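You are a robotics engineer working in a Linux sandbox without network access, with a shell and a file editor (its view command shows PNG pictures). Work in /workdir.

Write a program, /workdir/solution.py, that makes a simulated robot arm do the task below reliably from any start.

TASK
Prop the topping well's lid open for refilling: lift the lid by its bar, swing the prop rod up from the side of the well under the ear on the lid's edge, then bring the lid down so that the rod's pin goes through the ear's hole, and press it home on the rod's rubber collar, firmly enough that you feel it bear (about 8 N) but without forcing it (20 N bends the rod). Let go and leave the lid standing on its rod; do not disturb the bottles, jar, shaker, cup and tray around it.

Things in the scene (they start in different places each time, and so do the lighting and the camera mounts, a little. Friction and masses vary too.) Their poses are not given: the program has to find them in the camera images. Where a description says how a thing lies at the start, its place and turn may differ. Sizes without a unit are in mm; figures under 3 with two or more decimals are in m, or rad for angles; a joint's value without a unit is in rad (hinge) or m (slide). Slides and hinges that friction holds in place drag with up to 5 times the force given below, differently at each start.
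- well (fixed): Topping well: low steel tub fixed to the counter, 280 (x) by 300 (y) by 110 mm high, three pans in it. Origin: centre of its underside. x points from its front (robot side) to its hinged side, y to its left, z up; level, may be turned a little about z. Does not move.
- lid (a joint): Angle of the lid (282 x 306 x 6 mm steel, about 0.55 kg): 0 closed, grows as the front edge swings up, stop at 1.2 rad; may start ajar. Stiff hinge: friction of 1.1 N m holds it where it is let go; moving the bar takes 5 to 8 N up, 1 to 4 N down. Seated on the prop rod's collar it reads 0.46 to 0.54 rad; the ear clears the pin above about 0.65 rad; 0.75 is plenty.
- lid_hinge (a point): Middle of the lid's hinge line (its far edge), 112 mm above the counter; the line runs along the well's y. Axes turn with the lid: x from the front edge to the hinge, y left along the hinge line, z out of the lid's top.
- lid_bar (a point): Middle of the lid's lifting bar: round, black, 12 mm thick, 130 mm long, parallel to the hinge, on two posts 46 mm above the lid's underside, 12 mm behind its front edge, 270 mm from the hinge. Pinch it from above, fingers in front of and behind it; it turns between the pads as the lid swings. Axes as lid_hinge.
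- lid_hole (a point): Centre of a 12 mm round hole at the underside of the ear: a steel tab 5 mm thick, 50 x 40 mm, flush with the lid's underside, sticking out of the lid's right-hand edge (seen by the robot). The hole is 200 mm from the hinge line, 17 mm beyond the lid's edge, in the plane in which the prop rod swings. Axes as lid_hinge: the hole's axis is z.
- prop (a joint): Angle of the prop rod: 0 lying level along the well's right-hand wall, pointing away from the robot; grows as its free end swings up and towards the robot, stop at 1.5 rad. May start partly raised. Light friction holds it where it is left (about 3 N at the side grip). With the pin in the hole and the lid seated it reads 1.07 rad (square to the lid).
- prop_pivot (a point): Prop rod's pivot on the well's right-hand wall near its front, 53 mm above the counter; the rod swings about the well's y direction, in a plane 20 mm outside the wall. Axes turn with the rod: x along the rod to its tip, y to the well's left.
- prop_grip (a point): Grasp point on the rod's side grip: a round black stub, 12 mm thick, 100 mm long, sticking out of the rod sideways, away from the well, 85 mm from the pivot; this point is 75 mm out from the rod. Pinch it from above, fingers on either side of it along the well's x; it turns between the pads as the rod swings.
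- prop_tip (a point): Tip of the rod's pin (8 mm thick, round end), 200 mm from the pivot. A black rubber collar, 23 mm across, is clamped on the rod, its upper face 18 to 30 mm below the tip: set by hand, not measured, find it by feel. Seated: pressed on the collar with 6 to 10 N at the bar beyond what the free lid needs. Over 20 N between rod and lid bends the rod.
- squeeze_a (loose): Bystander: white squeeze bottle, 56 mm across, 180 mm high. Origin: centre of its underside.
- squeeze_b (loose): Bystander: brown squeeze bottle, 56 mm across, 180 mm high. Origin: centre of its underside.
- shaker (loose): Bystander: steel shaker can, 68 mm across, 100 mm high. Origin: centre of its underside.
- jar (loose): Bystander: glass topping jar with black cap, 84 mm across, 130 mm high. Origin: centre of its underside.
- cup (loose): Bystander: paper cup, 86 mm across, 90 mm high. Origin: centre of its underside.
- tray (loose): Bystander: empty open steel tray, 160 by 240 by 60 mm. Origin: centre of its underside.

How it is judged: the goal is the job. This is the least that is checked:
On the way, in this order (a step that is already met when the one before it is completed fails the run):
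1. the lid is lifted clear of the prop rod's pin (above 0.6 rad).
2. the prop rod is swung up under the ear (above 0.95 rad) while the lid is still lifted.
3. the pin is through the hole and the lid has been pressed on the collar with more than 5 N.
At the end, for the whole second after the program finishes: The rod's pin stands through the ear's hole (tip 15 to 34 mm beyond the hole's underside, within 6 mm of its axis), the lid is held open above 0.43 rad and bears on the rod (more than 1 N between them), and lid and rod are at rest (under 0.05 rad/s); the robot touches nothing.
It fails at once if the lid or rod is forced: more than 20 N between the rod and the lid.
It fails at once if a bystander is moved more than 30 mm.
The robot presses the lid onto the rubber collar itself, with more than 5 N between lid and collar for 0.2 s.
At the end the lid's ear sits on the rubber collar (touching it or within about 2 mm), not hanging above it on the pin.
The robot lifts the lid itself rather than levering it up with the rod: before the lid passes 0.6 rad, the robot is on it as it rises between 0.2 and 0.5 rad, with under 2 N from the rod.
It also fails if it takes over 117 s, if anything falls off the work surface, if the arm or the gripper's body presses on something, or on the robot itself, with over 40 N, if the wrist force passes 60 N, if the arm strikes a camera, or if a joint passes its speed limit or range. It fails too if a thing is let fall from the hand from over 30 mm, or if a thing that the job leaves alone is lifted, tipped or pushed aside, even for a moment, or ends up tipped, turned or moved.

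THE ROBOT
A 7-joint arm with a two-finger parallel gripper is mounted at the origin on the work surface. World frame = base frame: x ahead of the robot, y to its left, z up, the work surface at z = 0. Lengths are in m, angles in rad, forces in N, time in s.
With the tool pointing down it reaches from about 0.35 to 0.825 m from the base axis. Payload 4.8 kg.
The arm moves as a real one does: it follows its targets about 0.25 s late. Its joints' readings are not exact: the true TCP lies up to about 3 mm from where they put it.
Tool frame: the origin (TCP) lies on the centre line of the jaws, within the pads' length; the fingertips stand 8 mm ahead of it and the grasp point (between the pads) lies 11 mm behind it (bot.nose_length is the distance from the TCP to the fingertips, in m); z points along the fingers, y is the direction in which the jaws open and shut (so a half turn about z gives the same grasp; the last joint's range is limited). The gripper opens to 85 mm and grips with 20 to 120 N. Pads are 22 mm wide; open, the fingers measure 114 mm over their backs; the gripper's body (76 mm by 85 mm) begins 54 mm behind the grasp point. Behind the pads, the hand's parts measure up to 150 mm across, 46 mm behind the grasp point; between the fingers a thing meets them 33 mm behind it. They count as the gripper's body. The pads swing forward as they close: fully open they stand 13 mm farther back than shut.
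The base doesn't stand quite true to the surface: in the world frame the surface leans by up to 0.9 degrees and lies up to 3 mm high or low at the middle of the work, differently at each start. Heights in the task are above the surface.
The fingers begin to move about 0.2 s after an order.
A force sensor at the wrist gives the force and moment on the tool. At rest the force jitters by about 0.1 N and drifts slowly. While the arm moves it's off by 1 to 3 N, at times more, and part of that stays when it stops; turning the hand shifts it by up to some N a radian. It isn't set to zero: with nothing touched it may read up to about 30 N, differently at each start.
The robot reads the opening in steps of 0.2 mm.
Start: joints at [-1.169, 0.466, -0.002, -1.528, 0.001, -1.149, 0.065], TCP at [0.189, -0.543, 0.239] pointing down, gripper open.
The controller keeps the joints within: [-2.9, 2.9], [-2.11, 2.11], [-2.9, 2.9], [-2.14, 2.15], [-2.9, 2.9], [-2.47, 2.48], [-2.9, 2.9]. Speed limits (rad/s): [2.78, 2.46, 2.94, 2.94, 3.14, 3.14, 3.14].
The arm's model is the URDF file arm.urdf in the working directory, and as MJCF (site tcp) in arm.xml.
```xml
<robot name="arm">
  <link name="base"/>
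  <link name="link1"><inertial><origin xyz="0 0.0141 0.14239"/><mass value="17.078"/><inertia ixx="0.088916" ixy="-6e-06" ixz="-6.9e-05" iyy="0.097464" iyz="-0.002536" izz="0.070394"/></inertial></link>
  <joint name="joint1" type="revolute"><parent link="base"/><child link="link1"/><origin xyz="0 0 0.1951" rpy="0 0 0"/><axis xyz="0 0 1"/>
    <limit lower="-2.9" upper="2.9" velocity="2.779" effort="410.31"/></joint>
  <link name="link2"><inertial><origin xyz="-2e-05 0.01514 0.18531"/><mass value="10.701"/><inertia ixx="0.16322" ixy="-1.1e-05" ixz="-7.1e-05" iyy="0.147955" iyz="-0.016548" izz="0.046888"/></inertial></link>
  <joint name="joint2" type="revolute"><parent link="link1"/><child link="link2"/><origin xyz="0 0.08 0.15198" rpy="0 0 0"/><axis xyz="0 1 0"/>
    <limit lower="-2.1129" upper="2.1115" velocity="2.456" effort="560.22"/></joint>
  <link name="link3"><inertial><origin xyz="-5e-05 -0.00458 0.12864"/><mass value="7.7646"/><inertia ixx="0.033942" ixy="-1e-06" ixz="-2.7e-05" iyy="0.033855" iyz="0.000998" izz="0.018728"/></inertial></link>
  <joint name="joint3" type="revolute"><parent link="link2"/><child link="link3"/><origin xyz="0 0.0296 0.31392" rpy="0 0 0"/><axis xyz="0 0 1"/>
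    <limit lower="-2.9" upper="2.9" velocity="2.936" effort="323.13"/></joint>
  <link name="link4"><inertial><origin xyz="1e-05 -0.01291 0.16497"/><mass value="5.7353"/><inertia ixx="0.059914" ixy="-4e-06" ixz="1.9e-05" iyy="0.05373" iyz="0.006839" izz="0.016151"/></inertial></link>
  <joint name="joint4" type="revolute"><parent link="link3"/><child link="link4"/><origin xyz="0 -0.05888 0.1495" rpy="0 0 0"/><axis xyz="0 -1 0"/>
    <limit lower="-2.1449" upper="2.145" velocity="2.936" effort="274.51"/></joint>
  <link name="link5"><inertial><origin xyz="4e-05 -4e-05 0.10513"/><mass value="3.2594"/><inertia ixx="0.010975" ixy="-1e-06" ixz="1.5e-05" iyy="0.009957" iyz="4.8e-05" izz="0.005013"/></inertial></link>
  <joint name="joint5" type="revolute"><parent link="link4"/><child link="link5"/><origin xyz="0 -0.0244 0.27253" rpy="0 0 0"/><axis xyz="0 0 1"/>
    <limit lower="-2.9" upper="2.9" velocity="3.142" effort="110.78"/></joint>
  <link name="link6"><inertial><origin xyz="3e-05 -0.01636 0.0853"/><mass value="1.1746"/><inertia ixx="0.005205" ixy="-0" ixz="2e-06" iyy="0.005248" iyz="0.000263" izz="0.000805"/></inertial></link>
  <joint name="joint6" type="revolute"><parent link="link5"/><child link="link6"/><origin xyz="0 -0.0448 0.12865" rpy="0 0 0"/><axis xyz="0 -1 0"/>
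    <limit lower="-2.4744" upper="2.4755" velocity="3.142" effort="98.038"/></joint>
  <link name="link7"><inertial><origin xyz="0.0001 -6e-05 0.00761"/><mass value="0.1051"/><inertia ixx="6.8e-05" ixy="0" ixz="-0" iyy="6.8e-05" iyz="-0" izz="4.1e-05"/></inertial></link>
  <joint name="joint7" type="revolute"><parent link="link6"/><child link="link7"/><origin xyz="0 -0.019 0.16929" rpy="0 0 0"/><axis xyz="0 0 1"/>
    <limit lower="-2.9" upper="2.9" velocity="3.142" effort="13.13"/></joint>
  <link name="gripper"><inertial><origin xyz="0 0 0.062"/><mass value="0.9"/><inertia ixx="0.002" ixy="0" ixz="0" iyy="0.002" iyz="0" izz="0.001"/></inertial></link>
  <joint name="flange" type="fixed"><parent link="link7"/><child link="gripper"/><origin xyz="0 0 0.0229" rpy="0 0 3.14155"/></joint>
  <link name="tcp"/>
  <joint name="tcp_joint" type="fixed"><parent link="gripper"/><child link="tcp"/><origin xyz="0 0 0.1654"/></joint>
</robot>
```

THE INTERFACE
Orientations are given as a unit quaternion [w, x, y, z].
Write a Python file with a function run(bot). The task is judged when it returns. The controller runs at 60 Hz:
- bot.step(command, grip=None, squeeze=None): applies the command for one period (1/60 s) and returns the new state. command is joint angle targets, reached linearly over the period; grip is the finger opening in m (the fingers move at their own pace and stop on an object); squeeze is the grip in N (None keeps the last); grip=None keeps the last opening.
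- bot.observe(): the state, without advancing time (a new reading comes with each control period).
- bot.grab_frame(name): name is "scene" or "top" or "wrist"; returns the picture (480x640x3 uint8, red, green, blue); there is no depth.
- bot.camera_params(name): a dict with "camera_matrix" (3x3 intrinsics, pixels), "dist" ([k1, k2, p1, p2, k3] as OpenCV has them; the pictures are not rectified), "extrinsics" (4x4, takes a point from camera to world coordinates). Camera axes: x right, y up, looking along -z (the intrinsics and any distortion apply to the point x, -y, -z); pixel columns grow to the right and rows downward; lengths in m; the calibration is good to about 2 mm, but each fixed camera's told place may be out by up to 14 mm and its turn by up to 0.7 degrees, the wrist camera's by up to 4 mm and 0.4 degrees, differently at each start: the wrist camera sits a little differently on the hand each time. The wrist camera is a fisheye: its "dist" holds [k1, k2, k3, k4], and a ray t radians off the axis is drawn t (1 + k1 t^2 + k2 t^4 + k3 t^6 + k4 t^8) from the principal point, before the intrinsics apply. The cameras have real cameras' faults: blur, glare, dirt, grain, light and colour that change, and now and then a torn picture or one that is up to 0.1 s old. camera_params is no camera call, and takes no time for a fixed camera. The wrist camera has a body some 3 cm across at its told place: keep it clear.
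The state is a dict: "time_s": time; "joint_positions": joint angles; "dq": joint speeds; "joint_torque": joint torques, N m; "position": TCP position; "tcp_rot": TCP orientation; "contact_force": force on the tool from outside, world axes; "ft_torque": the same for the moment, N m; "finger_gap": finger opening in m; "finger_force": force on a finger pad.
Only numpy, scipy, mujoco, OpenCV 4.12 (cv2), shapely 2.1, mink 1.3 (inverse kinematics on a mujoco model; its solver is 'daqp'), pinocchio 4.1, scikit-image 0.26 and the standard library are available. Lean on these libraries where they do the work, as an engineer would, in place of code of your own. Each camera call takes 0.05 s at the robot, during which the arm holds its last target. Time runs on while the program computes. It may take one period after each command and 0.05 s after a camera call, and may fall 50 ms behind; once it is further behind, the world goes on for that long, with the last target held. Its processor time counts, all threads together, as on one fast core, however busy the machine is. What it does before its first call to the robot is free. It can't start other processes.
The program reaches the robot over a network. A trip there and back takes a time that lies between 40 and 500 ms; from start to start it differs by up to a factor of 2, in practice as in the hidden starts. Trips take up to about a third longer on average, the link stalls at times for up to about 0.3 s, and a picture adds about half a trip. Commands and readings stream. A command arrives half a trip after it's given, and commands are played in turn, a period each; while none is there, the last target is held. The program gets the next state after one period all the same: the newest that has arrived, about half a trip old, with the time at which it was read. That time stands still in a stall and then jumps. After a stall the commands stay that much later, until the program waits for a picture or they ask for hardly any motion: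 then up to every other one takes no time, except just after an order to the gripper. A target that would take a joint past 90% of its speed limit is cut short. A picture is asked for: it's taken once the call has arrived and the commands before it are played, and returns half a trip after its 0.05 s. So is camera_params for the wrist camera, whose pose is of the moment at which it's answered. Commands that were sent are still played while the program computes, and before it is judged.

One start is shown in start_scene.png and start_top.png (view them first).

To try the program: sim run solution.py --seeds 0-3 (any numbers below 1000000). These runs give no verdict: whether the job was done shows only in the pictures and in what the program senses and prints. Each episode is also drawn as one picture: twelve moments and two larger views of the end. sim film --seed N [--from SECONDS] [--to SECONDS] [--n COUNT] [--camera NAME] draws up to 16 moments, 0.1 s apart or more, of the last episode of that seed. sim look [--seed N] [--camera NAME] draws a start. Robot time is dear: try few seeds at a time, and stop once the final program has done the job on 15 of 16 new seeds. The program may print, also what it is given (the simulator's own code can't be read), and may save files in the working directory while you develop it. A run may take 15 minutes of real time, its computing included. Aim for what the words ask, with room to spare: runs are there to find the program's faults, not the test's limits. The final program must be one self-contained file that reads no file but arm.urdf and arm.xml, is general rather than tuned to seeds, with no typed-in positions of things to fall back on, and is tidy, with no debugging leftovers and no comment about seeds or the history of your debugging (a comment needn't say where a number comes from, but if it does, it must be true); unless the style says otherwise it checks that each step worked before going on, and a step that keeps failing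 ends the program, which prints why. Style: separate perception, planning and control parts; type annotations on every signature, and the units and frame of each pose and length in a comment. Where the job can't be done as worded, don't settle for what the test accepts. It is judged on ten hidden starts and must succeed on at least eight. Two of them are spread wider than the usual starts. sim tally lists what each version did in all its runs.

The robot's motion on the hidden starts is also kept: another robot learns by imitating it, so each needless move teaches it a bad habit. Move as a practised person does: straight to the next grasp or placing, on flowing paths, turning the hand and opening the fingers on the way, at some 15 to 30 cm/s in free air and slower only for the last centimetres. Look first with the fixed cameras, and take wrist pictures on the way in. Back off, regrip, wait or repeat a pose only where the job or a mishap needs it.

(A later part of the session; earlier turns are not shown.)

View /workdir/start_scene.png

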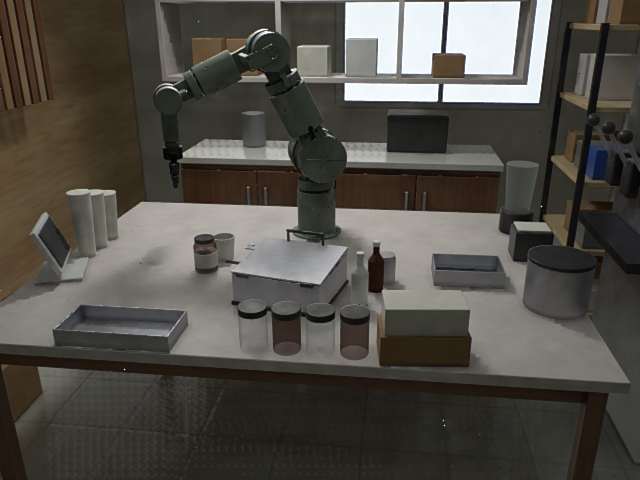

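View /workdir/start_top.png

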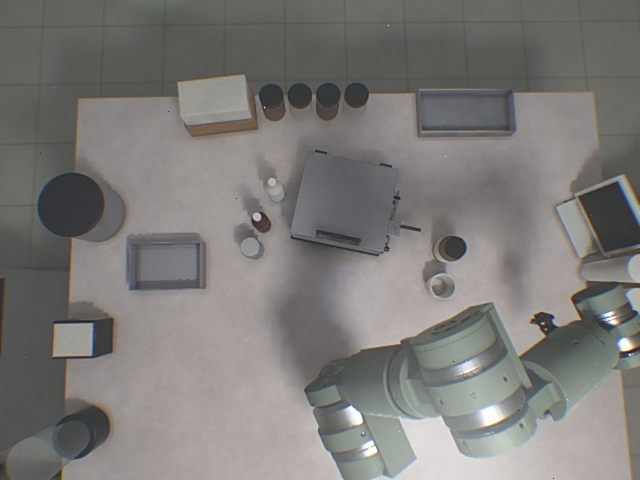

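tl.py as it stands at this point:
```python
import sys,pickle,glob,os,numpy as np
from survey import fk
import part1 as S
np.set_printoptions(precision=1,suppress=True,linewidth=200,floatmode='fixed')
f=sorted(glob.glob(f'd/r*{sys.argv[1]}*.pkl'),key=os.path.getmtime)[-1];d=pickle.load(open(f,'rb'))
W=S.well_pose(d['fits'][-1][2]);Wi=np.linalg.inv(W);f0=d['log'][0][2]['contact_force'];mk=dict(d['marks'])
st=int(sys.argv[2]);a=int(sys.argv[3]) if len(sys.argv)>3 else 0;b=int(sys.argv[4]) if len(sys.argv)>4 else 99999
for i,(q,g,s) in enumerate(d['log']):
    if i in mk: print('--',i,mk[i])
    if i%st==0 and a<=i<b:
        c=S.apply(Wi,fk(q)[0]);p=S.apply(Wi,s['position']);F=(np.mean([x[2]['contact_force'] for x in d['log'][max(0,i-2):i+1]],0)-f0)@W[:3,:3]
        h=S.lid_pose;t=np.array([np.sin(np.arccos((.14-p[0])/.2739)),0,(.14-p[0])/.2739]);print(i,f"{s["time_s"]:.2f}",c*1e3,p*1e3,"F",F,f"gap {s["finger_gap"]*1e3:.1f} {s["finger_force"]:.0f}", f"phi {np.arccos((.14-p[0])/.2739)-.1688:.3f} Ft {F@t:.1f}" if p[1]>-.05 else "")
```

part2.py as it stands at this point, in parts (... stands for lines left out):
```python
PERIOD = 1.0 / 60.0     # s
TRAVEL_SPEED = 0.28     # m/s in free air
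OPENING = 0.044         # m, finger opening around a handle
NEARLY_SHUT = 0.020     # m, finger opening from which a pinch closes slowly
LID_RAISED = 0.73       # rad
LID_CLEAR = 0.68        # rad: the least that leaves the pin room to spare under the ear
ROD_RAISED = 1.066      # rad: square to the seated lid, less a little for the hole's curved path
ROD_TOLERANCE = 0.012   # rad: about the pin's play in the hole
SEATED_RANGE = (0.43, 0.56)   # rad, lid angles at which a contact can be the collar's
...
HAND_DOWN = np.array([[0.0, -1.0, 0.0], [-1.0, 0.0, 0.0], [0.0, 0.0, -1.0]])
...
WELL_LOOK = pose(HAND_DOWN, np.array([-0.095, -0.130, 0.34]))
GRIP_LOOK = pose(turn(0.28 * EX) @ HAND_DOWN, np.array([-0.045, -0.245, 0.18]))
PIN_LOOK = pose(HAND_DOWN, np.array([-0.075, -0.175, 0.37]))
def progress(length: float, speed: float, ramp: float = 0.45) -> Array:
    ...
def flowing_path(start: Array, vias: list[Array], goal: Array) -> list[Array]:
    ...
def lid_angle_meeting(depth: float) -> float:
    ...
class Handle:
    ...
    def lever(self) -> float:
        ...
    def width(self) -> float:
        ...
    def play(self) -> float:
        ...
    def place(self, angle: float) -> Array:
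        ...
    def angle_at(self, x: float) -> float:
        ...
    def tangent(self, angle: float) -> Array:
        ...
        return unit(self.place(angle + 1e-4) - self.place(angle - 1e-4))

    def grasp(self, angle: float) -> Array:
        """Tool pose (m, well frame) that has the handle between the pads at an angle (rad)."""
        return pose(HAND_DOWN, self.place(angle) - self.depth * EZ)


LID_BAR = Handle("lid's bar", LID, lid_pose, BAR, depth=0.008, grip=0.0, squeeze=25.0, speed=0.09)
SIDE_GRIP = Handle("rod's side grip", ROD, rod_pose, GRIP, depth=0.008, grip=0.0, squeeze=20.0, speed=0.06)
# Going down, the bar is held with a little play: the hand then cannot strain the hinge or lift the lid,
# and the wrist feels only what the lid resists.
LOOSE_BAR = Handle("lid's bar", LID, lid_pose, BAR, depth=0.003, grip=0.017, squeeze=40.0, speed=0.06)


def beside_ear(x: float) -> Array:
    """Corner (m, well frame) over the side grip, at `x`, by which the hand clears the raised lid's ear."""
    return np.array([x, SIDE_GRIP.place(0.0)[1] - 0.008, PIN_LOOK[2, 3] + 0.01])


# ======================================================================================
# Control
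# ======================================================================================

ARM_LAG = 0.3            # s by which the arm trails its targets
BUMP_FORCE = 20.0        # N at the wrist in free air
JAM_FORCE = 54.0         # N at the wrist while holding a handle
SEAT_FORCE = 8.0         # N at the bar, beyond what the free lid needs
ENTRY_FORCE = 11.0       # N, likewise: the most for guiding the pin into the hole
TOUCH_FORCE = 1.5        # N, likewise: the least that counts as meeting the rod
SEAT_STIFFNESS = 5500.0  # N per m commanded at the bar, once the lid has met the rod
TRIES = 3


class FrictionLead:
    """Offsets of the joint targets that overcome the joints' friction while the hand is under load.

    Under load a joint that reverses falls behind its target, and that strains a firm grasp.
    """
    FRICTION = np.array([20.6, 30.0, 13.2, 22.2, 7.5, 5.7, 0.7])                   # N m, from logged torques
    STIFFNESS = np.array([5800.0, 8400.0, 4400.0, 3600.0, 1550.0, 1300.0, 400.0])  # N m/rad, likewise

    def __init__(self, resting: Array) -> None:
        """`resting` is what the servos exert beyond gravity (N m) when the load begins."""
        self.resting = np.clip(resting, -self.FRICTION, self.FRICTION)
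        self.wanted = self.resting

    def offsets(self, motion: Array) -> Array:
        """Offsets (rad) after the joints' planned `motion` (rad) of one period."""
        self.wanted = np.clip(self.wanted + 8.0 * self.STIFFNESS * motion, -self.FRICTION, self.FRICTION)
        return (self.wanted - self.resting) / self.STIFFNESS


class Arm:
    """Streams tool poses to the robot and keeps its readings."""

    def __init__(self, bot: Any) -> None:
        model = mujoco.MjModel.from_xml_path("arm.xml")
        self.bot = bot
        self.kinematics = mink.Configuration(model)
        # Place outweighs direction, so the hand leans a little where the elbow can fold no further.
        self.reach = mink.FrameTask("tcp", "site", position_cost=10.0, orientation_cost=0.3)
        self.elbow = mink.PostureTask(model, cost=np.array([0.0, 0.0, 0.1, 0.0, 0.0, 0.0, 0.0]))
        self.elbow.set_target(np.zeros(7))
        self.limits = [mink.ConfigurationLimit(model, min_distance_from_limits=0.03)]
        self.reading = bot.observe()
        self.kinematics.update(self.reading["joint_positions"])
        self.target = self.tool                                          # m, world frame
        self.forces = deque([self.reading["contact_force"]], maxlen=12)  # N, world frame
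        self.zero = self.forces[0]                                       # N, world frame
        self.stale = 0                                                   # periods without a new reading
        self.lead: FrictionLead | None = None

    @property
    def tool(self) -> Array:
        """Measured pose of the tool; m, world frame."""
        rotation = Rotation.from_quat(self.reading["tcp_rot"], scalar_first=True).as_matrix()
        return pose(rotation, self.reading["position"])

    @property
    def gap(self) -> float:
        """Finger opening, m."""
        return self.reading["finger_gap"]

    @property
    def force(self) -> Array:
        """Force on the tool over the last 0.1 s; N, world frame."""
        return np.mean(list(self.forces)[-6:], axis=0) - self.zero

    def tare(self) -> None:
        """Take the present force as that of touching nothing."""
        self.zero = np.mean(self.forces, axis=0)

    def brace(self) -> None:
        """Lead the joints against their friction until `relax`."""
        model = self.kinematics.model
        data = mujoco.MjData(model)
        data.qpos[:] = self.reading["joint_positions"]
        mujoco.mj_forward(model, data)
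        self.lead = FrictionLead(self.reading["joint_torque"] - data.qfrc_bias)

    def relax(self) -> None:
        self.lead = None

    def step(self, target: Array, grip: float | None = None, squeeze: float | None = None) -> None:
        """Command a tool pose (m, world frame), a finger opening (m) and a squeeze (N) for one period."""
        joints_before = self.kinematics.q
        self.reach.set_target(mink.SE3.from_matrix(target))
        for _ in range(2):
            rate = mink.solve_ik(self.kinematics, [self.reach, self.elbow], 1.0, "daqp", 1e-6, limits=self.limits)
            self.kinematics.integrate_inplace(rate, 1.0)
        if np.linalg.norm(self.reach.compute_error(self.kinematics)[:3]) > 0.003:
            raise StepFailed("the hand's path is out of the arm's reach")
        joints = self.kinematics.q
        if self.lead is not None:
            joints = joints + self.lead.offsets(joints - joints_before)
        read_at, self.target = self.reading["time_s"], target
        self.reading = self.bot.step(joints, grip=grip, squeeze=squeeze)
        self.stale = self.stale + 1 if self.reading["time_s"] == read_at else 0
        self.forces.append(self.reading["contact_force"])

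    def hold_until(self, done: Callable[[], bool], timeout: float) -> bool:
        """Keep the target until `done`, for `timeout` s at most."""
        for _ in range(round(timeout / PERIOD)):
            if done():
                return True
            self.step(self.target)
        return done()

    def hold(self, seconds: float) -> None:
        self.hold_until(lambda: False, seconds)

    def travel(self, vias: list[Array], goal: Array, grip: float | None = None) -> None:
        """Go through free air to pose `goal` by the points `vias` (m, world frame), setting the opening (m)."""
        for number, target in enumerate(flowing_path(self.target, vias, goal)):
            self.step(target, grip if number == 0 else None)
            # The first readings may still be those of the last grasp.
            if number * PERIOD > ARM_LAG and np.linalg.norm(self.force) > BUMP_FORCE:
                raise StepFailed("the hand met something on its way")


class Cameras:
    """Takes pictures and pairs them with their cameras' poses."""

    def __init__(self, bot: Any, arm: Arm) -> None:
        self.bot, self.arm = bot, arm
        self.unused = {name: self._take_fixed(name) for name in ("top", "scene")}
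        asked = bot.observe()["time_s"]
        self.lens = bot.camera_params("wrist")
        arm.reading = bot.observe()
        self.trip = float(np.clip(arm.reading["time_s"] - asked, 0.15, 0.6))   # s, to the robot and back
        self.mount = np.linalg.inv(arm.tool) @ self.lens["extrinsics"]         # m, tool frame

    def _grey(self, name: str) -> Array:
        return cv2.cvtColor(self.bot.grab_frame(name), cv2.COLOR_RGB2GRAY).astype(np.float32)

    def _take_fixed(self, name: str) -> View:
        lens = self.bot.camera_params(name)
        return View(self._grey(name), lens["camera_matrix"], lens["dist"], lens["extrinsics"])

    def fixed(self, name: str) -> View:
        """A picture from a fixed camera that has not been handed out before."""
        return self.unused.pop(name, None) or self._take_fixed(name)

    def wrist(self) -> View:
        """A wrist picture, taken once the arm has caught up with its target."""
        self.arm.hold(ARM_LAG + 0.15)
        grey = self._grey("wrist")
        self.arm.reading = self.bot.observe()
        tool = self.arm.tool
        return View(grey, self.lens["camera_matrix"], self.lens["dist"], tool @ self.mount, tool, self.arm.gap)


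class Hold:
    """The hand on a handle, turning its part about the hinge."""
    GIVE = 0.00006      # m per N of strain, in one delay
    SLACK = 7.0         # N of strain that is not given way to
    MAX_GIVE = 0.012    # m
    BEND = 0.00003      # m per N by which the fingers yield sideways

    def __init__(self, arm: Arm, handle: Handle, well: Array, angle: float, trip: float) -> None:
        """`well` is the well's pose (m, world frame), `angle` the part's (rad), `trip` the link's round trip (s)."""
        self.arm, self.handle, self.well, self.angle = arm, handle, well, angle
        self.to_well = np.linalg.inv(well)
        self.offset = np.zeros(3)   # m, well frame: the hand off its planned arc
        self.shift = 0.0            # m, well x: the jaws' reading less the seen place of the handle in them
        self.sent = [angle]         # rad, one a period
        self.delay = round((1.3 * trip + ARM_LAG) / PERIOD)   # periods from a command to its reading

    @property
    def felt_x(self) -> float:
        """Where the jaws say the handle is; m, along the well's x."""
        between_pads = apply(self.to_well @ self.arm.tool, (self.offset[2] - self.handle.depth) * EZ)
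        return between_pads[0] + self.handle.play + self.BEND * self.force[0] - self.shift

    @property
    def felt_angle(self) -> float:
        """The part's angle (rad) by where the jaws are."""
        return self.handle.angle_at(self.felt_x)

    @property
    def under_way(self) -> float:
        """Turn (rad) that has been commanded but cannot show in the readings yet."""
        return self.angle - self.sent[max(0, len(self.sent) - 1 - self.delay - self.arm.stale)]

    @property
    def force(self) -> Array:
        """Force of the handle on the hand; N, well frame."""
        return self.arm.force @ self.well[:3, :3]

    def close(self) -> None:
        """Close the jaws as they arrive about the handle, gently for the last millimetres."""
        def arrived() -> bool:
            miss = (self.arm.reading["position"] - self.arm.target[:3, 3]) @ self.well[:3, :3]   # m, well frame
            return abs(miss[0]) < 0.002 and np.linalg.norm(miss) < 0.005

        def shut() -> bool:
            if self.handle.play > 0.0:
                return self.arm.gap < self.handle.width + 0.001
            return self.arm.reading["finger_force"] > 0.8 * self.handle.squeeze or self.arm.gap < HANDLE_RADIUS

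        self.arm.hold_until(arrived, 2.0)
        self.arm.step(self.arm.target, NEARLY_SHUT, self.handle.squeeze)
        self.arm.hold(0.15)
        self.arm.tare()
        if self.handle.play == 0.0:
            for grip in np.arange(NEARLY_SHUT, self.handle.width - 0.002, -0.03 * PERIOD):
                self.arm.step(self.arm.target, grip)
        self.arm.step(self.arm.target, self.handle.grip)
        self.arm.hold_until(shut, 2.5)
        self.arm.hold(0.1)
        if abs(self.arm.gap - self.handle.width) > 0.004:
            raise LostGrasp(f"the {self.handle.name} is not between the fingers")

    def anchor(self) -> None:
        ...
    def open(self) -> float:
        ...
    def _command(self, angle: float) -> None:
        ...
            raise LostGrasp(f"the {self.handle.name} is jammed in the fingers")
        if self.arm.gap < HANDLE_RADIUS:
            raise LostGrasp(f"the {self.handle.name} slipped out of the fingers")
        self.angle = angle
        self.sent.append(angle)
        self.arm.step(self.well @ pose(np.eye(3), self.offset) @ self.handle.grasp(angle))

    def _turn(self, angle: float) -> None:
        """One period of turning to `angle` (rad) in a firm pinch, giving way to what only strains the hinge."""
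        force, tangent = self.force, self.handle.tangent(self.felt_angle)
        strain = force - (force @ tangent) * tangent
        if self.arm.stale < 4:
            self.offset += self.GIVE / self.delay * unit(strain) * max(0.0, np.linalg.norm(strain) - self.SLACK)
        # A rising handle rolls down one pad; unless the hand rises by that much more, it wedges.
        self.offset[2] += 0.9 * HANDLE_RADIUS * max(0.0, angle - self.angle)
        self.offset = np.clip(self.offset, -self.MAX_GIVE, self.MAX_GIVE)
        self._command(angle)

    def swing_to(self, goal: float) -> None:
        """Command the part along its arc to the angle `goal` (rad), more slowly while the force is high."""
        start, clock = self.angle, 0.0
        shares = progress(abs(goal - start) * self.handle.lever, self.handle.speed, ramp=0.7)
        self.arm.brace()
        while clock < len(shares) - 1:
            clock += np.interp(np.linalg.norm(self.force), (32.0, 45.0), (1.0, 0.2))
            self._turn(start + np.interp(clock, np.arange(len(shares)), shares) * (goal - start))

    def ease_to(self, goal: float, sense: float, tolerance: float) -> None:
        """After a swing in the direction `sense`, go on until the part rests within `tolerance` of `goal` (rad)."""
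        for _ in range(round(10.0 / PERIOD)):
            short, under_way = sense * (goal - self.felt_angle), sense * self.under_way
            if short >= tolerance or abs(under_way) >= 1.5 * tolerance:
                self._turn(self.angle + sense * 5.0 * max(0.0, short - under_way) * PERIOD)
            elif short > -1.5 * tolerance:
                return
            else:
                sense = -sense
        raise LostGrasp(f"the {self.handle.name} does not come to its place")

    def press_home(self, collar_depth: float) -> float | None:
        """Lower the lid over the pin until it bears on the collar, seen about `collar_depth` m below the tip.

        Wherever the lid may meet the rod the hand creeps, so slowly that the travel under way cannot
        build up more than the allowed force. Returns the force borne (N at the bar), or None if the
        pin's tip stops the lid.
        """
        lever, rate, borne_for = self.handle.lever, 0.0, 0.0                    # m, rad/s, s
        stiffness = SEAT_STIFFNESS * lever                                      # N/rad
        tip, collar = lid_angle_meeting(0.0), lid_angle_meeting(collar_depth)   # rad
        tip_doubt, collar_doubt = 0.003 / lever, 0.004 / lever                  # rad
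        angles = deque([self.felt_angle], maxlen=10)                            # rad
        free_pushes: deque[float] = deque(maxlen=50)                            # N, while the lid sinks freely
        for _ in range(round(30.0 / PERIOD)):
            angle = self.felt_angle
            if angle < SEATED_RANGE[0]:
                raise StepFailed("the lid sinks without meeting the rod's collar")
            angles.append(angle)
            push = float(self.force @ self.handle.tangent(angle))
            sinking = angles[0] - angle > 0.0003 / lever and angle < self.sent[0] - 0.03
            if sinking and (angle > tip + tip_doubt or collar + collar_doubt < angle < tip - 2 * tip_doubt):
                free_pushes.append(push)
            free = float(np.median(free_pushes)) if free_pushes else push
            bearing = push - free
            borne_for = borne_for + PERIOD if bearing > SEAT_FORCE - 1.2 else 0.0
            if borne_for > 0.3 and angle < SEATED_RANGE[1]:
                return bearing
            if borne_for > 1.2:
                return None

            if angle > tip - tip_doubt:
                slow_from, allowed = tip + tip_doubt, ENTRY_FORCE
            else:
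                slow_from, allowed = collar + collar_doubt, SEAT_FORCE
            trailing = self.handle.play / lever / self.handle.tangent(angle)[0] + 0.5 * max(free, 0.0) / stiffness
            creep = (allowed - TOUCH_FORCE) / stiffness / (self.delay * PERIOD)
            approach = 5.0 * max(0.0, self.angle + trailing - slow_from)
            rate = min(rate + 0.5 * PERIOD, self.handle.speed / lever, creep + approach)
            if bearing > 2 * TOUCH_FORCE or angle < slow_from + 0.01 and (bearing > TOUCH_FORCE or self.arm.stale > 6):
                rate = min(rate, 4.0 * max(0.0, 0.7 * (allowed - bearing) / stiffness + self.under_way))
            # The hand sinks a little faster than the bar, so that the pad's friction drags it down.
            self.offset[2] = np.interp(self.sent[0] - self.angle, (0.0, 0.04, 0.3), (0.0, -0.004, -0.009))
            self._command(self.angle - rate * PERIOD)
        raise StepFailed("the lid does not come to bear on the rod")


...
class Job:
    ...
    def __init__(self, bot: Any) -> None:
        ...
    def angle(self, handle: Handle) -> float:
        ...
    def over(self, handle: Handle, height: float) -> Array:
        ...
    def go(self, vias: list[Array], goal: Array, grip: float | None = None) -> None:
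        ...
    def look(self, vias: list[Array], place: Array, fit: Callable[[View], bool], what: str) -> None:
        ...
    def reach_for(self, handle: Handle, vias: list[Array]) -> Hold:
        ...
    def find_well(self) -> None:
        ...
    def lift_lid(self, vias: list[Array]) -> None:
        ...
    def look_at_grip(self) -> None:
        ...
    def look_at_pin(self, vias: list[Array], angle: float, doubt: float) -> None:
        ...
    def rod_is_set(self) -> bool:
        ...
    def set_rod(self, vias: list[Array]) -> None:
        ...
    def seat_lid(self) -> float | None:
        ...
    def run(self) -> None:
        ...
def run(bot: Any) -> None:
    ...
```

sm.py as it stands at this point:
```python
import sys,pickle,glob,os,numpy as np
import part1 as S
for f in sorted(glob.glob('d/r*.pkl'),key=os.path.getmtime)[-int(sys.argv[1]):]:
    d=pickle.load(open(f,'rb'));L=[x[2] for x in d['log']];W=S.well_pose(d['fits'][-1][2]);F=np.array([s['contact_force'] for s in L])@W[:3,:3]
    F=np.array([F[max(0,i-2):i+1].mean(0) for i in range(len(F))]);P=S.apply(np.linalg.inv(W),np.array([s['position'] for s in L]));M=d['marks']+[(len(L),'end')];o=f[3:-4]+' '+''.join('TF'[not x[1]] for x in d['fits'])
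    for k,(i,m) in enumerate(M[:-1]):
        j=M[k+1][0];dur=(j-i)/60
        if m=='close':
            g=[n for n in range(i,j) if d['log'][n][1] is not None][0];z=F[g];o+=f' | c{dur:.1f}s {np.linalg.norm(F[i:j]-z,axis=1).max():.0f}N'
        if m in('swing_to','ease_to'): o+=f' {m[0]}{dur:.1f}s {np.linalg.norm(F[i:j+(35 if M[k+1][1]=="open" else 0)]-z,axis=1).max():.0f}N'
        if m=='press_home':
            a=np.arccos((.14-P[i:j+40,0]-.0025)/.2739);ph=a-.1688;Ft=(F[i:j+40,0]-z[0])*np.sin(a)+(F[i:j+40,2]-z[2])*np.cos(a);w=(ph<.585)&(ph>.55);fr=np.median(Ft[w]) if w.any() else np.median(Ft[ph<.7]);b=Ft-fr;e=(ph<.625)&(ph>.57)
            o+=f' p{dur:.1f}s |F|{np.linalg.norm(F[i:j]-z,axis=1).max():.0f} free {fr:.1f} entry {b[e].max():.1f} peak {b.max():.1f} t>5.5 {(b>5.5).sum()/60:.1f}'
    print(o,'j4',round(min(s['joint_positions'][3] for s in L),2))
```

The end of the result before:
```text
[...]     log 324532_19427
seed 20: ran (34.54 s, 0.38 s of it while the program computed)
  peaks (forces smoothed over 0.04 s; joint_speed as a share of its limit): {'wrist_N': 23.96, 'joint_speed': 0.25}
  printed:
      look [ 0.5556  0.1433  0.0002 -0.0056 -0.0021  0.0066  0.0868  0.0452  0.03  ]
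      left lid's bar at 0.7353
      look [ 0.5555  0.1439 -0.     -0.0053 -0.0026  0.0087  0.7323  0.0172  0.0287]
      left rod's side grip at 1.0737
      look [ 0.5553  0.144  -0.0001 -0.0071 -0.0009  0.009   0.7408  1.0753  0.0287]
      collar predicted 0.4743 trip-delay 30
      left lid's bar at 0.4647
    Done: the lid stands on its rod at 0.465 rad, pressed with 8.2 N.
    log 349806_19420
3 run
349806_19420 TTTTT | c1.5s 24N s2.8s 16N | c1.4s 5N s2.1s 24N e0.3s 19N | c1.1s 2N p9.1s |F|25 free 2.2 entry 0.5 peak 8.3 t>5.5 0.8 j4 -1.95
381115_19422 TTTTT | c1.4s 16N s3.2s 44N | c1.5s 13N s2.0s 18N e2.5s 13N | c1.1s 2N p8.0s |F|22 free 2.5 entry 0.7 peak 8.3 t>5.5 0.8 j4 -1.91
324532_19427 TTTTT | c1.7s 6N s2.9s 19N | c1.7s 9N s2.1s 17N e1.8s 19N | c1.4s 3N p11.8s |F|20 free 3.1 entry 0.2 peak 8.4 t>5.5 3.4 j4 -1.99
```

```bash
cd /workdir; python tl.py 381115 8 290 1120| awk '!/gap 44.0/'; python tl.py 349806 8 800 1050| awk '!/gap 44.0/'; python tl.py 324532 8 1880 | awk '!/gap 44.0/'
```

```text
-- 0 look
-- 250 close
304 6.51 [-129.7    0.6  152.6] [-129.0    0.5  154.1] F [ 0.5 -0.3  0.1] gap 26.9 0 phi 0.021 Ft 0.2
312 6.65 [-129.7    0.6  152.6] [-129.4    0.5  153.0] F [ 0.5 -0.6 -0.2] gap 18.0 0 phi 0.013 Ft -0.1
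320 6.78 [-129.7    0.6  152.6] [-129.7    0.5  152.5] F [ 0.6 -0.3  0.0] gap 14.8 0 phi 0.007 Ft 0.1
328 6.92 [-129.7    0.6  152.6] [-130.7    0.7  152.0] F [-13.0  -4.6   3.9] gap 11.1 25 phi -0.015 Ft 1.9
-- 335 swing_to
336 7.06 [-129.7    0.6  152.6] [-130.7    0.7  151.9] F [-1.5 -4.5  1.5] gap 11.1 25 phi -0.017 Ft 1.3
344 7.17 [-127.6    0.9  157.8] [-130.7    0.7  151.9] F [-1.5 -4.5  1.5] gap 11.1 25 phi -0.017 Ft 1.3
352 7.32 [-124.2    0.2  163.0] [-130.7    0.7  151.9] F [-1.7 -4.5  1.6] gap 11.1 25 phi -0.017 Ft 1.4
360 7.45 [-122.5   -1.9  170.4] [-130.7    0.7  151.9] F [-1.5 -4.3  1.6] gap 11.1 25 phi -0.017 Ft 1.3
368 7.58 [-120.0   -2.2  181.2] [-130.8    0.7  152.0] F [-0.3 -4.4  1.1] gap 11.1 25 phi -0.018 Ft 1.0
376 7.72 [-116.8   -2.6  193.1] [-130.2    0.8  155.1] F [ 3.6 -8.5 -7.4] gap 11.1 24 phi -0.005 Ft -6.7
384 7.82 [-113.0   -3.0  204.8] [-129.3    0.8  159.7] F [  2.6 -15.6  -7.9] gap 11.1 24 phi 0.015 Ft -7.3
392 7.99 [-108.8   -3.4  216.4] [-126.5    0.6  171.5] F [-0.3 -5.9 -7.9] gap 11.1 24 phi 0.064 Ft -7.7
400 8.10 [-104.1   -3.7  227.8] [-124.1    0.6  180.3] F [-1.6 -6.2 -7.5] gap 11.1 24 phi 0.100 Ft -7.6
408 8.26 [-98.9  -4.1 239.0] [-119.8    0.5  193.7] F [ 0.3 -3.0 -8.7] gap 11.1 24 phi 0.154 Ft -8.2
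416 8.39 [-93.5  -4.5 248.8] [-114.7    0.2  207.0] F [-12.5  11.4  -2.7] gap 11.1 25 phi 0.208 Ft -7.1
424 8.47 [-87.9  -4.8 257.0] [-111.7    0.2  214.0] F [-11.7  12.6  -2.7] gap 11.1 25 phi 0.236 Ft -7.1
432 8.66 [-81.3  -5.0 267.3] [-104.1    0.2  230.4] F [-4.6  9.9 -5.0] gap 11.1 24 phi 0.302 Ft -6.5
440 8.78 [-74.3  -5.2 277.3] [-98.7   0.2 240.4] F [-2.1 10.2 -6.5] gap 11.1 24 phi 0.344 Ft -6.6
448 8.91 [-66.8  -5.5 287.0] [-92.6   0.2 250.9] F [  4.3   7.4 -11.3] gap 11.1 24 phi 0.388 Ft -7.3
456 9.04 [-58.9  -5.7 296.3] [-85.3   0.3 262.1] F [ 12.7   5.0 -16.9] gap 11.1 24 phi 0.436 Ft -6.7
464 9.18 [-50.5  -6.0 305.2] [-77.8   0.3 272.6] F [ 16.1   4.9 -21.1] gap 11.1 24 phi 0.483 Ft -7.0
472 9.32 [-41.8  -6.2 313.5] [-70.5   0.3 282.0] F [ 19.7   4.8 -25.5] gap 11.1 24 phi 0.525 Ft -7.0
480 9.45 [-34.7  -6.3 319.5] [-62.7   0.3 291.2] F [ 23.1   4.7 -29.7] gap 10.9 24 phi 0.569 Ft -6.4
488 9.58 [-31.1  -6.3 322.1] [-54.4   0.3 300.0] F [ 25.2   5.7 -34.4] gap 10.9 24 phi 0.613 Ft -6.7
496 9.72 [-29.4  -6.2 322.9] [-46.1   0.2 308.2] F [ 24.7   6.5 -36.3] gap 10.9 24 phi 0.655 Ft -6.6
504 9.81 [-27.9  -6.2 323.4] [-40.9   0.2 312.9] F [ 21.2   7.5 -33.2] gap 10.9 24 phi 0.680 Ft -6.0
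512 9.96 [-26.4  -6.1 324.2] [-35.0   0.2 318.0] F [ 14.7   8.1 -28.4] gap 10.9 25 phi 0.709 Ft -6.8
520 10.12 [-25.7  -5.9 324.3] [-31.4   0.2 320.9] F [ 12.9   7.5 -25.7] gap 10.9 25 phi 0.726 Ft -6.0
-- 525 open
528 10.26 [-28.4   1.0 319.5] [-29.6   0.2 322.4] F [ 12.5   6.4 -25.8] gap 10.9 25 phi 0.734 Ft -6.2
536 10.38 [-28.4   1.0 319.5] [-28.4   0.2 323.3] F [ 10.0   6.1 -23.7] gap 10.9 25 phi 0.740 Ft -6.7
544 10.48 [-28.4   1.0 319.5] [-27.6   0.3 323.8] F [  4.7   4.9 -16.4] gap 10.9 26 phi 0.743 Ft -6.3
552 10.65 [-28.4   1.0 319.5] [-27.6   0.2 323.7] F [0.4 1.1 0.1] gap 14.6 0 phi 0.744 Ft 0.3
-- 553 look
560 10.77 [-28.4   1.0 321.5] [-27.6   0.2 323.6] F [ 0.1 -0.7  0.1] gap 31.7 0 phi 0.744 Ft 0.1
-- 751 close
808 15.30 [ -35.5 -245.0   54.3] [ -35.4 -245.5   54.6] F [ 0.4 -0.3  0.1] gap 40.5 0 
816 15.43 [ -35.5 -245.0   54.3] [ -35.4 -245.3   54.6] F [ 0.5 -0.1  0.1] gap 21.1 0 
824 15.57 [ -35.5 -245.0   54.3] [ -35.4 -245.3   54.6] F [ 0.5 -0.3  0.2] gap 16.4 0 
832 15.70 [ -35.5 -245.0   54.3] [ -35.6 -245.3   54.5] F [-4.9  0.6  2.2] gap 12.8 5 
840 15.82 [ -35.5 -245.0   54.3] [ -36.2 -245.3   54.2] F [-3.5 -1.3  4.9] gap 11.3 21 
-- 842 swing_to
848 15.98 [ -35.6 -245.0   55.5] [ -36.2 -245.3   54.2] F [-3.6 -0.9  4.6] gap 11.3 21 
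856 16.11 [ -37.3 -245.0   58.6] [ -36.2 -245.3   54.2] F [-3.5 -0.7  4.6] gap 11.3 21 
864 16.23 [ -39.1 -245.6   62.2] [ -36.2 -245.3   54.2] F [-3.6 -0.8  4.6] gap 11.3 21 
872 16.37 [ -41.3 -247.8   68.9] [ -36.2 -245.3   54.2] F [-3.6 -0.8  4.6] gap 11.3 21 
880 16.49 [ -43.8 -248.2   76.8] [ -36.4 -245.2   54.4] F [ 0.7 -2.6  1.4] gap 11.3 20 
888 16.61 [ -46.9 -248.2   84.7] [ -36.6 -245.2   56.2] F [12.2 -8.8 -9.0] gap 11.3 20 
896 16.77 [ -50.6 -248.2   92.3] [ -37.6 -245.1   63.0] F [  8.8 -12.1  -9.0] gap 11.3 20 
904 16.89 [ -55.0 -248.2   99.5] [ -39.0 -245.1   69.4] F [ 4.8 -8.3 -9.3] gap 11.3 20 
912 17.04 [ -60.0 -248.2  106.2] [ -41.7 -245.3   78.0] F [ 6.1 -5.5 -8.9] gap 11.3 20 
920 17.05 [ -65.6 -248.2  112.4] [ -41.9 -245.3   78.5] F [ 6.5 -5.0 -9.5] gap 11.3 19 
928 17.28 [ -71.6 -248.1  118.0] [ -48.1 -245.4   91.9] F [ 5.8 -2.5 -8.3] gap 11.3 19 
936 17.42 [ -77.1 -248.1  122.4] [ -52.0 -245.5   98.3] F [ 5.0 -1.6 -9.3] gap 11.3 20 
944 17.57 [ -80.7 -248.1  124.8] [ -56.5 -245.8  104.3] F [10.3  7.9 -5.9] gap 11.3 20 
952 17.72 [ -82.0 -248.1  125.7] [ -61.5 -245.8  110.2] F [10.5  6.8 -4.8] gap 11.3 20 
960 17.81 [ -82.2 -248.1  125.8] [ -65.4 -245.8  114.1] F [ 9.5  6.6 -4.9] gap 11.3 19 
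-- 962 ease_to
968 17.98 [ -83.3 -248.1  126.5] [ -72.6 -245.7  120.4] F [ 6.6  5.6 -7.6] gap 11.3 19 
976 18.07 [ -84.1 -248.1  127.0] [ -75.5 -245.7  122.6] F [ 6.2  5.3 -8.6] gap 11.3 19 
984 18.24 [ -84.2 -248.1  127.0] [ -78.3 -245.7  124.5] F [ 6.3  5.0 -8.4] gap 11.3 20 
992 18.37 [ -84.2 -248.1  127.0] [ -79.3 -245.8  125.1] F [ 7.9  4.9 -5.5] gap 11.3 20 
1000 18.52 [ -84.2 -248.1  127.0] [ -80.3 -245.8  125.7] F [ 8.3  4.9 -5.3] gap 11.3 20 
1008 18.64 [ -81.9 -248.1  125.8] [ -80.8 -245.8  126.1] F [ 8.0  4.8 -6.1] gap 11.3 20 
1016 18.77 [ -77.3 -248.4  126.6] [ -81.0 -245.8  126.2] F [ 8.2  4.6 -6.0] gap 11.3 20 
1024 18.92 [ -77.0 -248.0  126.5] [ -81.1 -245.8  126.2] F [ 8.3  4.7 -5.4] gap 11.3 20 
1032 18.99 [ -76.8 -247.8  126.4] [ -81.1 -245.8  126.2] F [ 8.4  4.8 -5.7] gap 11.3 20 
1040 19.18 [ -76.7 -247.6  126.4] [ -81.1 -245.8  126.2] F [ 8.4  4.7 -5.4] gap 11.3 20 
1048 19.32 [ -76.3 -247.2  126.3] [ -81.0 -245.8  126.3] F [ 5.7  6.1 -9.4] gap 11.3 19 
1056 19.45 [ -75.7 -246.5  126.1] [ -80.9 -245.8  126.1] F [ 2.1  6.5 -1.3] gap 11.3 20 
1064 19.57 [ -75.3 -246.1  126.0] [ -80.9 -245.8  126.1] F [-0.0  7.1  0.6] gap 11.3 20 
1072 19.72 [ -75.1 -245.9  125.9] [ -80.9 -245.8  126.1] F [-1.3  7.5  1.9] gap 11.3 21 
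1080 19.83 [ -74.9 -245.9  125.8] [ -80.8 -245.8  126.0] F [-2.4  8.1  3.3] gap 11.3 21 
1088 19.98 [ -74.8 -245.8  125.7] [ -80.5 -245.9  125.8] F [-2.4 10.0  4.4] gap 11.3 21 
1096 20.12 [ -74.7 -245.7  125.6] [ -80.4 -245.9  125.7] F [-2.2 11.3  4.8] gap 11.3 21 
1104 20.15 [ -74.7 -245.7  125.6] [ -80.3 -245.9  125.7] F [-2.2 10.7  5.1] gap 11.3 21 
1112 20.38 [ -74.6 -245.7  125.6] [ -79.9 -245.8  125.5] F [-3.1  5.0  3.9] gap 11.3 21 
-- 1115 open
-- 1143 look
-- 1328 close
-- 1395 press_home
-- 1873 open
-- 0 look
-- 262 close
-- 354 swing_to
-- 520 open
-- 547 look
-- 746 close
800 14.98 [ -35.0 -245.1   46.0] [ -34.6 -245.1   46.6] F [ 0.6  0.1 -0.1] gap 33.3 0 
808 15.10 [ -35.0 -245.1   46.0] [ -34.6 -245.0   46.6] F [ 0.8  0.0 -0.0] gap 19.7 0 
816 15.24 [ -35.0 -245.1   46.0] [ -34.6 -245.0   46.6] F [ 0.9 -0.0  0.2] gap 15.5 0 
824 15.38 [ -35.0 -245.1   46.0] [ -34.6 -245.0   46.6] F [-1.1  0.1  1.9] gap 11.4 15 
-- 832 swing_to
832 15.48 [ -35.0 -245.1   46.1] [ -34.7 -245.0   46.6] F [-0.8  0.1  5.0] gap 11.3 21 
840 15.65 [ -35.0 -245.1   48.7] [ -34.7 -245.0   46.6] F [-0.6  1.6  4.5] gap 11.3 21 
848 15.76 [ -33.6 -245.3   52.5] [ -34.7 -245.1   46.6] F [-0.1  4.9  4.1] gap 11.3 21 
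856 15.89 [ -30.0 -245.7   58.9] [ -34.7 -245.1   46.6] F [0.1 4.9 4.1] gap 11.3 21 
864 16.04 [ -31.2 -246.2   66.3] [ -34.7 -245.1   46.6] F [0.0 4.9 4.1] gap 11.3 21 
872 16.17 [ -40.1 -246.4   71.7] [ -35.0 -245.1   47.2] F [ 16.5  -0.6 -12.0] gap 11.3 20 
880 16.32 [ -42.9 -247.7   79.8] [ -35.3 -245.1   51.9] F [ 19.0  -1.0 -10.8] gap 11.3 20 
888 16.44 [ -46.0 -247.4   87.6] [ -36.0 -245.1   58.5] F [ 16.0  -0.6 -10.4] gap 11.3 20 
896 16.57 [ -49.9 -247.2   95.1] [ -37.4 -245.0   66.7] F [  7.1  -0.1 -11.6] gap 11.3 19 
904 16.72 [ -54.5 -247.0  102.2] [ -40.0 -245.1   75.5] F [  7.9   2.8 -11.4] gap 11.3 20 
912 16.84 [ -59.7 -246.8  108.8] [ -43.1 -245.4   83.4] F [  7.6  13.4 -10.7] gap 11.3 19 
920 16.98 [ -65.5 -246.5  114.9] [ -47.2 -245.4   91.6] F [  7.4  13.0 -11.2] gap 11.3 19 
928 17.12 [ -71.6 -246.3  120.2] [ -51.7 -245.4   98.7] F [  6.9  14.5 -10.5] gap 11.3 19 
936 17.25 [ -76.7 -246.1  124.1] [ -56.7 -245.3  105.3] F [  7.4  10.0 -11.3] gap 11.3 19 
944 17.38 [ -79.7 -246.0  126.1] [ -61.9 -245.2  111.2] F [  6.9   9.3 -11.5] gap 11.3 19 
952 17.50 [ -80.6 -245.9  126.6] [ -67.4 -245.2  116.4] F [  5.8   7.8 -13.2] gap 11.3 19 
-- 960 ease_to
960 17.64 [ -80.4 -245.7  126.6] [ -73.1 -245.1  121.1] F [  4.6   6.3 -15.8] gap 11.3 19 
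968 17.78 [ -79.7 -245.4  126.4] [ -76.9 -245.1  123.8] F [  3.5   5.4 -17.8] gap 11.1 19 
976 17.92 [ -78.9 -245.2  126.1] [ -78.4 -245.0  124.8] F [  4.3   3.5 -17.9] gap 11.1 19 
-- 979 open
984 18.05 [ -78.2 -244.7  123.9] [ -78.8 -244.9  125.0] F [  4.9  -1.5 -16.5] gap 11.1 20 
992 18.16 [ -78.2 -244.7  123.9] [ -79.1 -245.0  125.2] F [  4.3   1.8 -18.0] gap 11.1 20 
1000 18.32 [ -78.2 -244.7  123.9] [ -79.4 -245.0  125.4] F [  5.0   2.8 -16.5] gap 11.1 20 
-- 1005 look
1008 18.43 [ -78.2 -244.7  124.1] [ -79.4 -245.2  125.5] F [ 0.7  0.1 -0.1] gap 22.0 0 
1016 18.57 [ -78.2 -244.9  131.4] [ -79.5 -245.5  125.5] F [0.7 0.3 0.2] gap 42.8 0 
-- 1190 close
-- 1253 press_home
-- 1798 open
-- 0 look
-- 230 close
-- 333 swing_to
-- 504 open
-- 536 look
-- 735 close
-- 836 swing_to
-- 964 ease_to
-- 1069 open
-- 1104 look
-- 1289 close
-- 1370 press_home
1880 34.31 [-79.2  -0.0 265.0] [-78.5   0.2 265.8] F [ 2.7 -0.6  3.0] gap 17.1 2 phi 0.478 Ft 4.0
1888 34.48 [-79.2   0.0 265.0] [-78.6   0.2 265.6] F [ 3.8 -0.6  4.2] gap 17.1 2 phi 0.478 Ft 5.6
1896 34.59 [-79.2   0.0 265.0] [-78.6   0.2 265.5] F [ 5.0 -0.8  5.0] gap 17.1 3 phi 0.478 Ft 7.0
1904 34.73 [-79.2   0.0 265.0] [-78.6   0.2 265.4] F [ 5.5 -0.9  5.5] gap 17.1 3 phi 0.478 Ft 7.7
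1912 34.73 [-79.2   0.0 265.0] [-78.6   0.2 265.4] F [ 5.7 -0.9  5.5] gap 17.1 3 phi 0.478 Ft 7.8
1920 34.99 [-79.2   0.0 264.9] [-78.7   0.2 265.3] F [ 5.7 -1.0  6.3] gap 17.1 3 phi 0.478 Ft 8.5
1928 35.14 [-79.3   0.0 264.9] [-78.7   0.2 265.3] F [ 5.9 -0.9  6.2] gap 17.1 3 phi 0.477 Ft 8.5
1936 35.24 [-79.3   0.0 264.8] [-78.7   0.2 265.3] F [ 5.8 -0.8  6.4] gap 17.1 3 phi 0.477 Ft 8.6
1944 35.38 [-79.3   0.0 264.8] [-78.7   0.2 265.3] F [ 5.9 -1.0  6.3] gap 17.1 3 phi 0.477 Ft 8.6
1952 35.53 [-79.3   0.0 264.8] [-78.7   0.2 265.3] F [ 5.9 -1.1  6.4] gap 17.1 3 phi 0.478 Ft 8.7
1960 35.67 [-79.3  -0.0 264.8] [-78.7   0.2 265.3] F [ 5.8 -1.0  6.4] gap 17.1 3 phi 0.477 Ft 8.6
1968 35.77 [-79.3   0.0 264.8] [-78.7   0.2 265.3] F [ 5.9 -0.9  6.3] gap 17.1 3 phi 0.478 Ft 8.6
1976 35.86 [-79.4   0.0 264.8] [-78.7   0.2 265.3] F [ 5.9 -0.9  6.5] gap 17.1 3 phi 0.477 Ft 8.7
1984 36.08 [-79.4   0.0 264.7] [-78.7   0.2 265.3] F [ 5.8 -1.1  6.4] gap 17.1 3 phi 0.477 Ft 8.6
1992 36.18 [-79.4   0.0 264.7] [-78.7   0.2 265.3] F [ 5.7 -1.0  6.4] gap 17.1 3 phi 0.477 Ft 8.5
2000 36.33 [-79.4   0.0 264.7] [-78.7   0.2 265.3] F [ 5.8 -1.0  6.3] gap 17.1 3 phi 0.478 Ft 8.6
2008 36.48 [-79.4  -0.0 264.7] [-78.7   0.2 265.3] F [ 5.9 -1.1  6.4] gap 17.1 3 phi 0.477 Ft 8.7
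2016 36.60 [-79.4   0.0 264.6] [-78.7   0.2 265.3] F [ 5.7 -1.0  6.4] gap 17.1 3 phi 0.477 Ft 8.5
2024 36.74 [-79.5  -0.0 264.6] [-78.7   0.2 265.3] F [ 5.8 -1.1  6.5] gap 17.1 3 phi 0.477 Ft 8.6
2032 36.88 [-79.5   0.0 264.6] [-78.7   0.2 265.3] F [ 5.8 -1.1  6.3] gap 17.1 3 phi 0.477 Ft 8.5
2040 37.01 [-79.5   0.0 264.6] [-78.7   0.2 265.3] F [ 5.7 -1.0  6.3] gap 17.1 3 phi 0.477 Ft 8.5
2048 37.11 [-79.5   0.0 264.5] [-78.7   0.2 265.3] F [ 5.7 -1.0  6.3] gap 17.1 3 phi 0.477 Ft 8.4
2056 37.27 [-79.5   0.0 264.5] [-78.7   0.2 265.0] F [6.4 0.1 6.3] gap 17.1 4 phi 0.477 Ft 8.9
2064 37.40 [-79.5   0.0 264.5] [-78.7   0.2 264.9] F [7.2 0.1 7.4] gap 17.1 4 phi 0.477 Ft 10.3
2072 37.53 [-79.5  -0.0 264.5] [-78.7   0.2 264.9] F [7.2 0.3 7.3] gap 17.1 4 phi 0.477 Ft 10.2
-- 2077 open
2080 37.67 [-79.5  -0.0 264.5] [-78.7   0.2 264.9] F [7.2 0.2 7.4] gap 17.1 4 phi 0.477 Ft 10.3
2088 37.81 [-79.5   0.0 264.5] [-78.7   0.2 264.9] F [7.2 0.2 7.4] gap 17.1 4 phi 0.477 Ft 10.3
2096 37.94 [-79.5   0.0 264.5] [-78.7   0.2 264.9] F [7.2 0.2 7.4] gap 17.1 4 phi 0.477 Ft 10.2
2104 38.04 [-79.5   0.0 264.5] [-78.7   0.2 264.9] F [7.1 0.4 7.4] gap 17.1 4 phi 0.477 Ft 10.2
2112 38.19 [-79.5  -0.0 264.7] [-79.5   0.0 264.4] F [-0.4 -0.2 -0.0] gap 30.3 0 phi 0.473 Ft -0.3
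2120 38.28 [-79.3  -0.0 271.9] [-79.9  -0.1 264.1] F [-0.4 -0.3  0.1] gap 43.3 0 phi 0.470 Ft -0.2
```

```bash
cd /workdir; python - <<'E'
s=open('part2.py').read()
s=s.replace('''    @property
    def under_way(self) -> float:
        """Turn (rad) that has been commanded but cannot show in the readings yet."""
        return self.angle - self.sent[max(0, len(self.sent) - 1 - self.delay - self.arm.stale)]

''','')
s=s.replace('''    def close(self) -> None:''','''    def under_way(self, margin: float = 0.0) -> float:
        """Turn (rad) that has been commanded but may not show in the readings yet; `margin` s widens the wait."""
        periods = self.delay + self.arm.stale + round(margin / PERIOD)
        return self.angle - self.sent[max(0, len(self.sent) - 1 - periods)]

    def close(self) -> None:''')
a=s.index("    def _turn(self");b=s.index("    def press_home")
s=s[:a]+'''    def swing_to(self, goal: float) -> None:
        """Take the part along its arc to `goal` (rad), slowing and giving way to what only strains the hinge."""
        start, clock = self.angle, 0.0
        shares = progress(abs(goal - start) * self.handle.lever, self.handle.speed, ramp=0.7)
        self.arm.brace()
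        while clock < len(shares) - 1:
            force, tangent = self.force, self.handle.tangent(self.felt_angle)
            strain = force - (force @ tangent) * tangent   # N, well frame
            if self.arm.stale < 4:
                self.offset += self.GIVE / self.delay * unit(strain) * max(0.0, np.linalg.norm(strain) - self.SLACK)
            clock += np.interp(np.linalg.norm(strain), (18.0, 35.0), (1.0, 0.3))
            angle = start + np.interp(clock, np.arange(len(shares)), shares) * (goal - start)
            # A rising handle rolls down one pad; unless the hand rises by that much more, it wedges.
            self.offset[2] += self.ROLL * max(0.0, angle - self.angle)
            self.offset = np.clip(self.offset, -self.MAX_GIVE, self.MAX_GIVE)
            self._command(angle)

    def ease_to(self, goal: float, sense: float, tolerance: float) -> None:
        """After a swing in the direction `sense`, go on until the part rests within `tolerance` of `goal` (rad)."""
        for _ in range(round(10.0 / PERIOD)):
            short, under_way = sense * (goal - self.felt_angle), sense * self.under_way(margin=0.3)
            if short >= tolerance or abs(under_way) >= 2.0 * tolerance:
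                self._command(self.angle + sense * 8.0 * max(0.0, short - under_way) * PERIOD)
            elif short > -1.5 * tolerance:
                return
            else:
                sense = -sense
        raise LostGrasp(f"the {self.handle.name} does not come to its place")

'''+s[b:]
s=s.replace("    BEND = ","    ROLL = 0.004        # m per rad by which a handle is taken to roll along the pads\n    BEND = ")
s=s.replace("0.7 * (allowed - bearing) / stiffness + self.under_way))","0.8 * (allowed + 0.5 - bearing) / stiffness + self.under_way()))").replace("SEAT_FORCE - 1.2","SEAT_FORCE - 1.3")
s=s.replace("speed=0.09","speed=0.085")
open('part2.py','w').write(s)
s=open('sm.py').read()
s=s.replace("        if m=='press_home':","""        if m=='swing_to' and abs(P[i,1])<.05:
            a=np.arccos((.14-P[i:j+35,0])/.2739);G=F[i:j+35]-z;r=G[:,0]*np.cos(a)-G[:,2]*np.sin(a);o+=f'(r {r.min():.0f}..{r.max():.0f})'
        if m=='press_home':""")
open('sm.py','w').write(s)
E
python sm.py 7 | cut -c1-80; cat part1.py part2.py devwrap.py > dev.py; sim run dev.py --seeds 6,3,9,26 | grep -v drawn; python sm.py 4
```

```text
349806_19276 TTTTT | c1.1s 40N s2.7s 25N(r -21..17) | c1.2s 4N s2.1s 25N e0.7s 1
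378165_19277 TTTTT | c1.1s 39N s3.0s 19N(r -8..9) | c1.4s 4N s1.9s 22N e1.2s 18N
381115_19285 TTTTTT | c1.2s 33N s2.9s 32N(r -10..29) | c1.2s 16N s2.0s 14N e1.1s
324532_19288 TTTTTT | c1.5s 5N s2.8s 22N(r -11..13) | c1.6s 15N s2.1s 20N e1.3s 
349806_19420 TTTTT | c1.5s 24N s2.8s 16N(r -8..13) | c1.4s 5N s2.1s 24N e0.3s 19
381115_19422 TTTTT | c1.4s 16N s3.2s 44N(r -12..43) | c1.5s 13N s2.0s 18N e2.5s 
324532_19427 TTTTT | c1.7s 6N s2.9s 19N(r -8..15) | c1.7s 9N s2.1s 17N e1.8s 19N
seed 6: ran (36.33 s, 0.43 s of it while the program computed)
  peaks (forces smoothed over 0.04 s; joint_speed as a share of its limit): {'wrist_N': 32.98, 'joint_speed': 0.25}
  printed:
      look [ 0.5991  0.0377 -0.0005  0.0015  0.0084 -0.0665  0.0109  0.1226  0.0241]
      left lid's bar at 0.7428
      look [ 0.5989  0.0374 -0.0004  0.0007  0.0099 -0.065   0.7398  0.1156  0.0239]
      left rod's side grip at 1.0689
      look [ 0.5986  0.0375 -0.0001  0.0005  0.0109 -0.0645  0.744   1.0674  0.0239]
      collar predicted 0.4983 trip-delay 32
      left lid's bar at 0.4971
    Done: the lid stands on its rod at 0.497 rad, pressed with 7.9 N.
    log 381115_19512
seed 3: ran (40.43 s, 0.53 s of it while the program computed)
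  peaks (forces smoothed over 0.04 s; joint_speed as a share of its limit): {'wrist_N': 25.79, 'joint_speed': 0.25}
  printed:
      look [ 0.5698  0.0226 -0.003   0.0003 -0.0067  0.0379  0.      0.1642  0.0258]
      left lid's bar at 0.7399
      look [ 0.5701  0.0219 -0.0031 -0.0006 -0.0075  0.0376  0.7369  0.1791  0.0263]
      left rod's side grip at 1.0693
      look [ 0.5701  0.0219 -0.0024  0.0022 -0.0073  0.0379  0.739   1.0673  0.0265]
      collar predicted 0.4855 trip-delay 41
      left lid's bar at 0.4782
    Done: the lid stands on its rod at 0.478 rad, pressed with 7.1 N.
    log 334565_19516
seed 9: ran (35.22 s, 0.46 s of it while the program computed)
  peaks (forces smoothed over 0.04 s; joint_speed as a share of its limit): {'wrist_N': 25.48, 'joint_speed': 0.31}
  printed:
      look [ 0.562  -0.0844 -0.0021 -0.0076  0.0033  0.1368  0.1023  0.0168  0.0261]
      left lid's bar at 0.7351
      look [ 0.5616 -0.0845 -0.0022 -0.0085  0.0055  0.1372  0.7321  0.0125  0.0258]
      left rod's side grip at 1.0665
      look [ 0.5615 -0.0844 -0.0017 -0.0066  0.0056  0.1368  0.732   1.0676  0.0259]
      collar predicted 0.4881 trip-delay 36
      left lid's bar at 0.4908
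    Done: the lid stands on its rod at 0.491 rad, pressed with 7.4 N.
    log 361516_19512
seed 26: ran (40.67 s, 0.41 s of it while the program computed)
  peaks (forces smoothed over 0.04 s; joint_speed as a share of its limit): {'wrist_N': 28.56, 'joint_speed': 0.32}
  printed:
      look [ 0.5556 -0.0794 -0.0018 -0.0008  0.0012  0.0989  0.0624  0.0956  0.0267]
      left lid's bar at 0.7314
      look [ 0.5558 -0.081  -0.0022 -0.0038  0.0022  0.0994  0.7284  0.0801  0.0259]
      left rod's side grip at 1.0685
      look [ 0.5556 -0.0809 -0.0015 -0.0037  0.0041  0.0993  0.7347  1.0674  0.0259]
      collar predicted 0.4885 trip-delay 43
      left lid's bar at 0.4808
    Done: the lid stands on its rod at 0.481 rad, pressed with 7.6 N.
    log 363717_19516
4 run
361516_19512 TTTTT | c1.5s 23N s2.8s 23N(r -9..21) | c1.6s 4N s2.2s 26N e1.7s 15N | c1.2s 2N p8.0s |F|9 free 2.1 entry 0.3 peak 7.4 t>5.5 0.8 j4 -1.96
381115_19512 TTTTT | c1.4s 16N s3.5s 33N(r -12..32) | c1.6s 10N s2.0s 16N e2.3s 17N | c1.1s 3N p7.9s |F|17 free 1.9 entry 0.9 peak 8.6 t>5.5 0.9 j4 -1.91
334565_19516 TTTTT | c1.7s 15N s3.1s 26N(r -13..22) | c1.9s 7N s1.9s 22N e1.9s 15N | c1.3s 2N p11.0s |F|19 free 2.5 entry 0.2 peak 7.3 t>5.5 1.5 j4 -2.02
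363717_19516 TTTTT | c1.6s 26N s3.1s 28N(r -19..25) | c1.8s 2N s2.0s 19N e2.0s 15N | c1.4s 2N p11.6s |F|11 free 1.8 entry 0.7 peak 8.3 t>5.5 1.6 j4 -2.0
```

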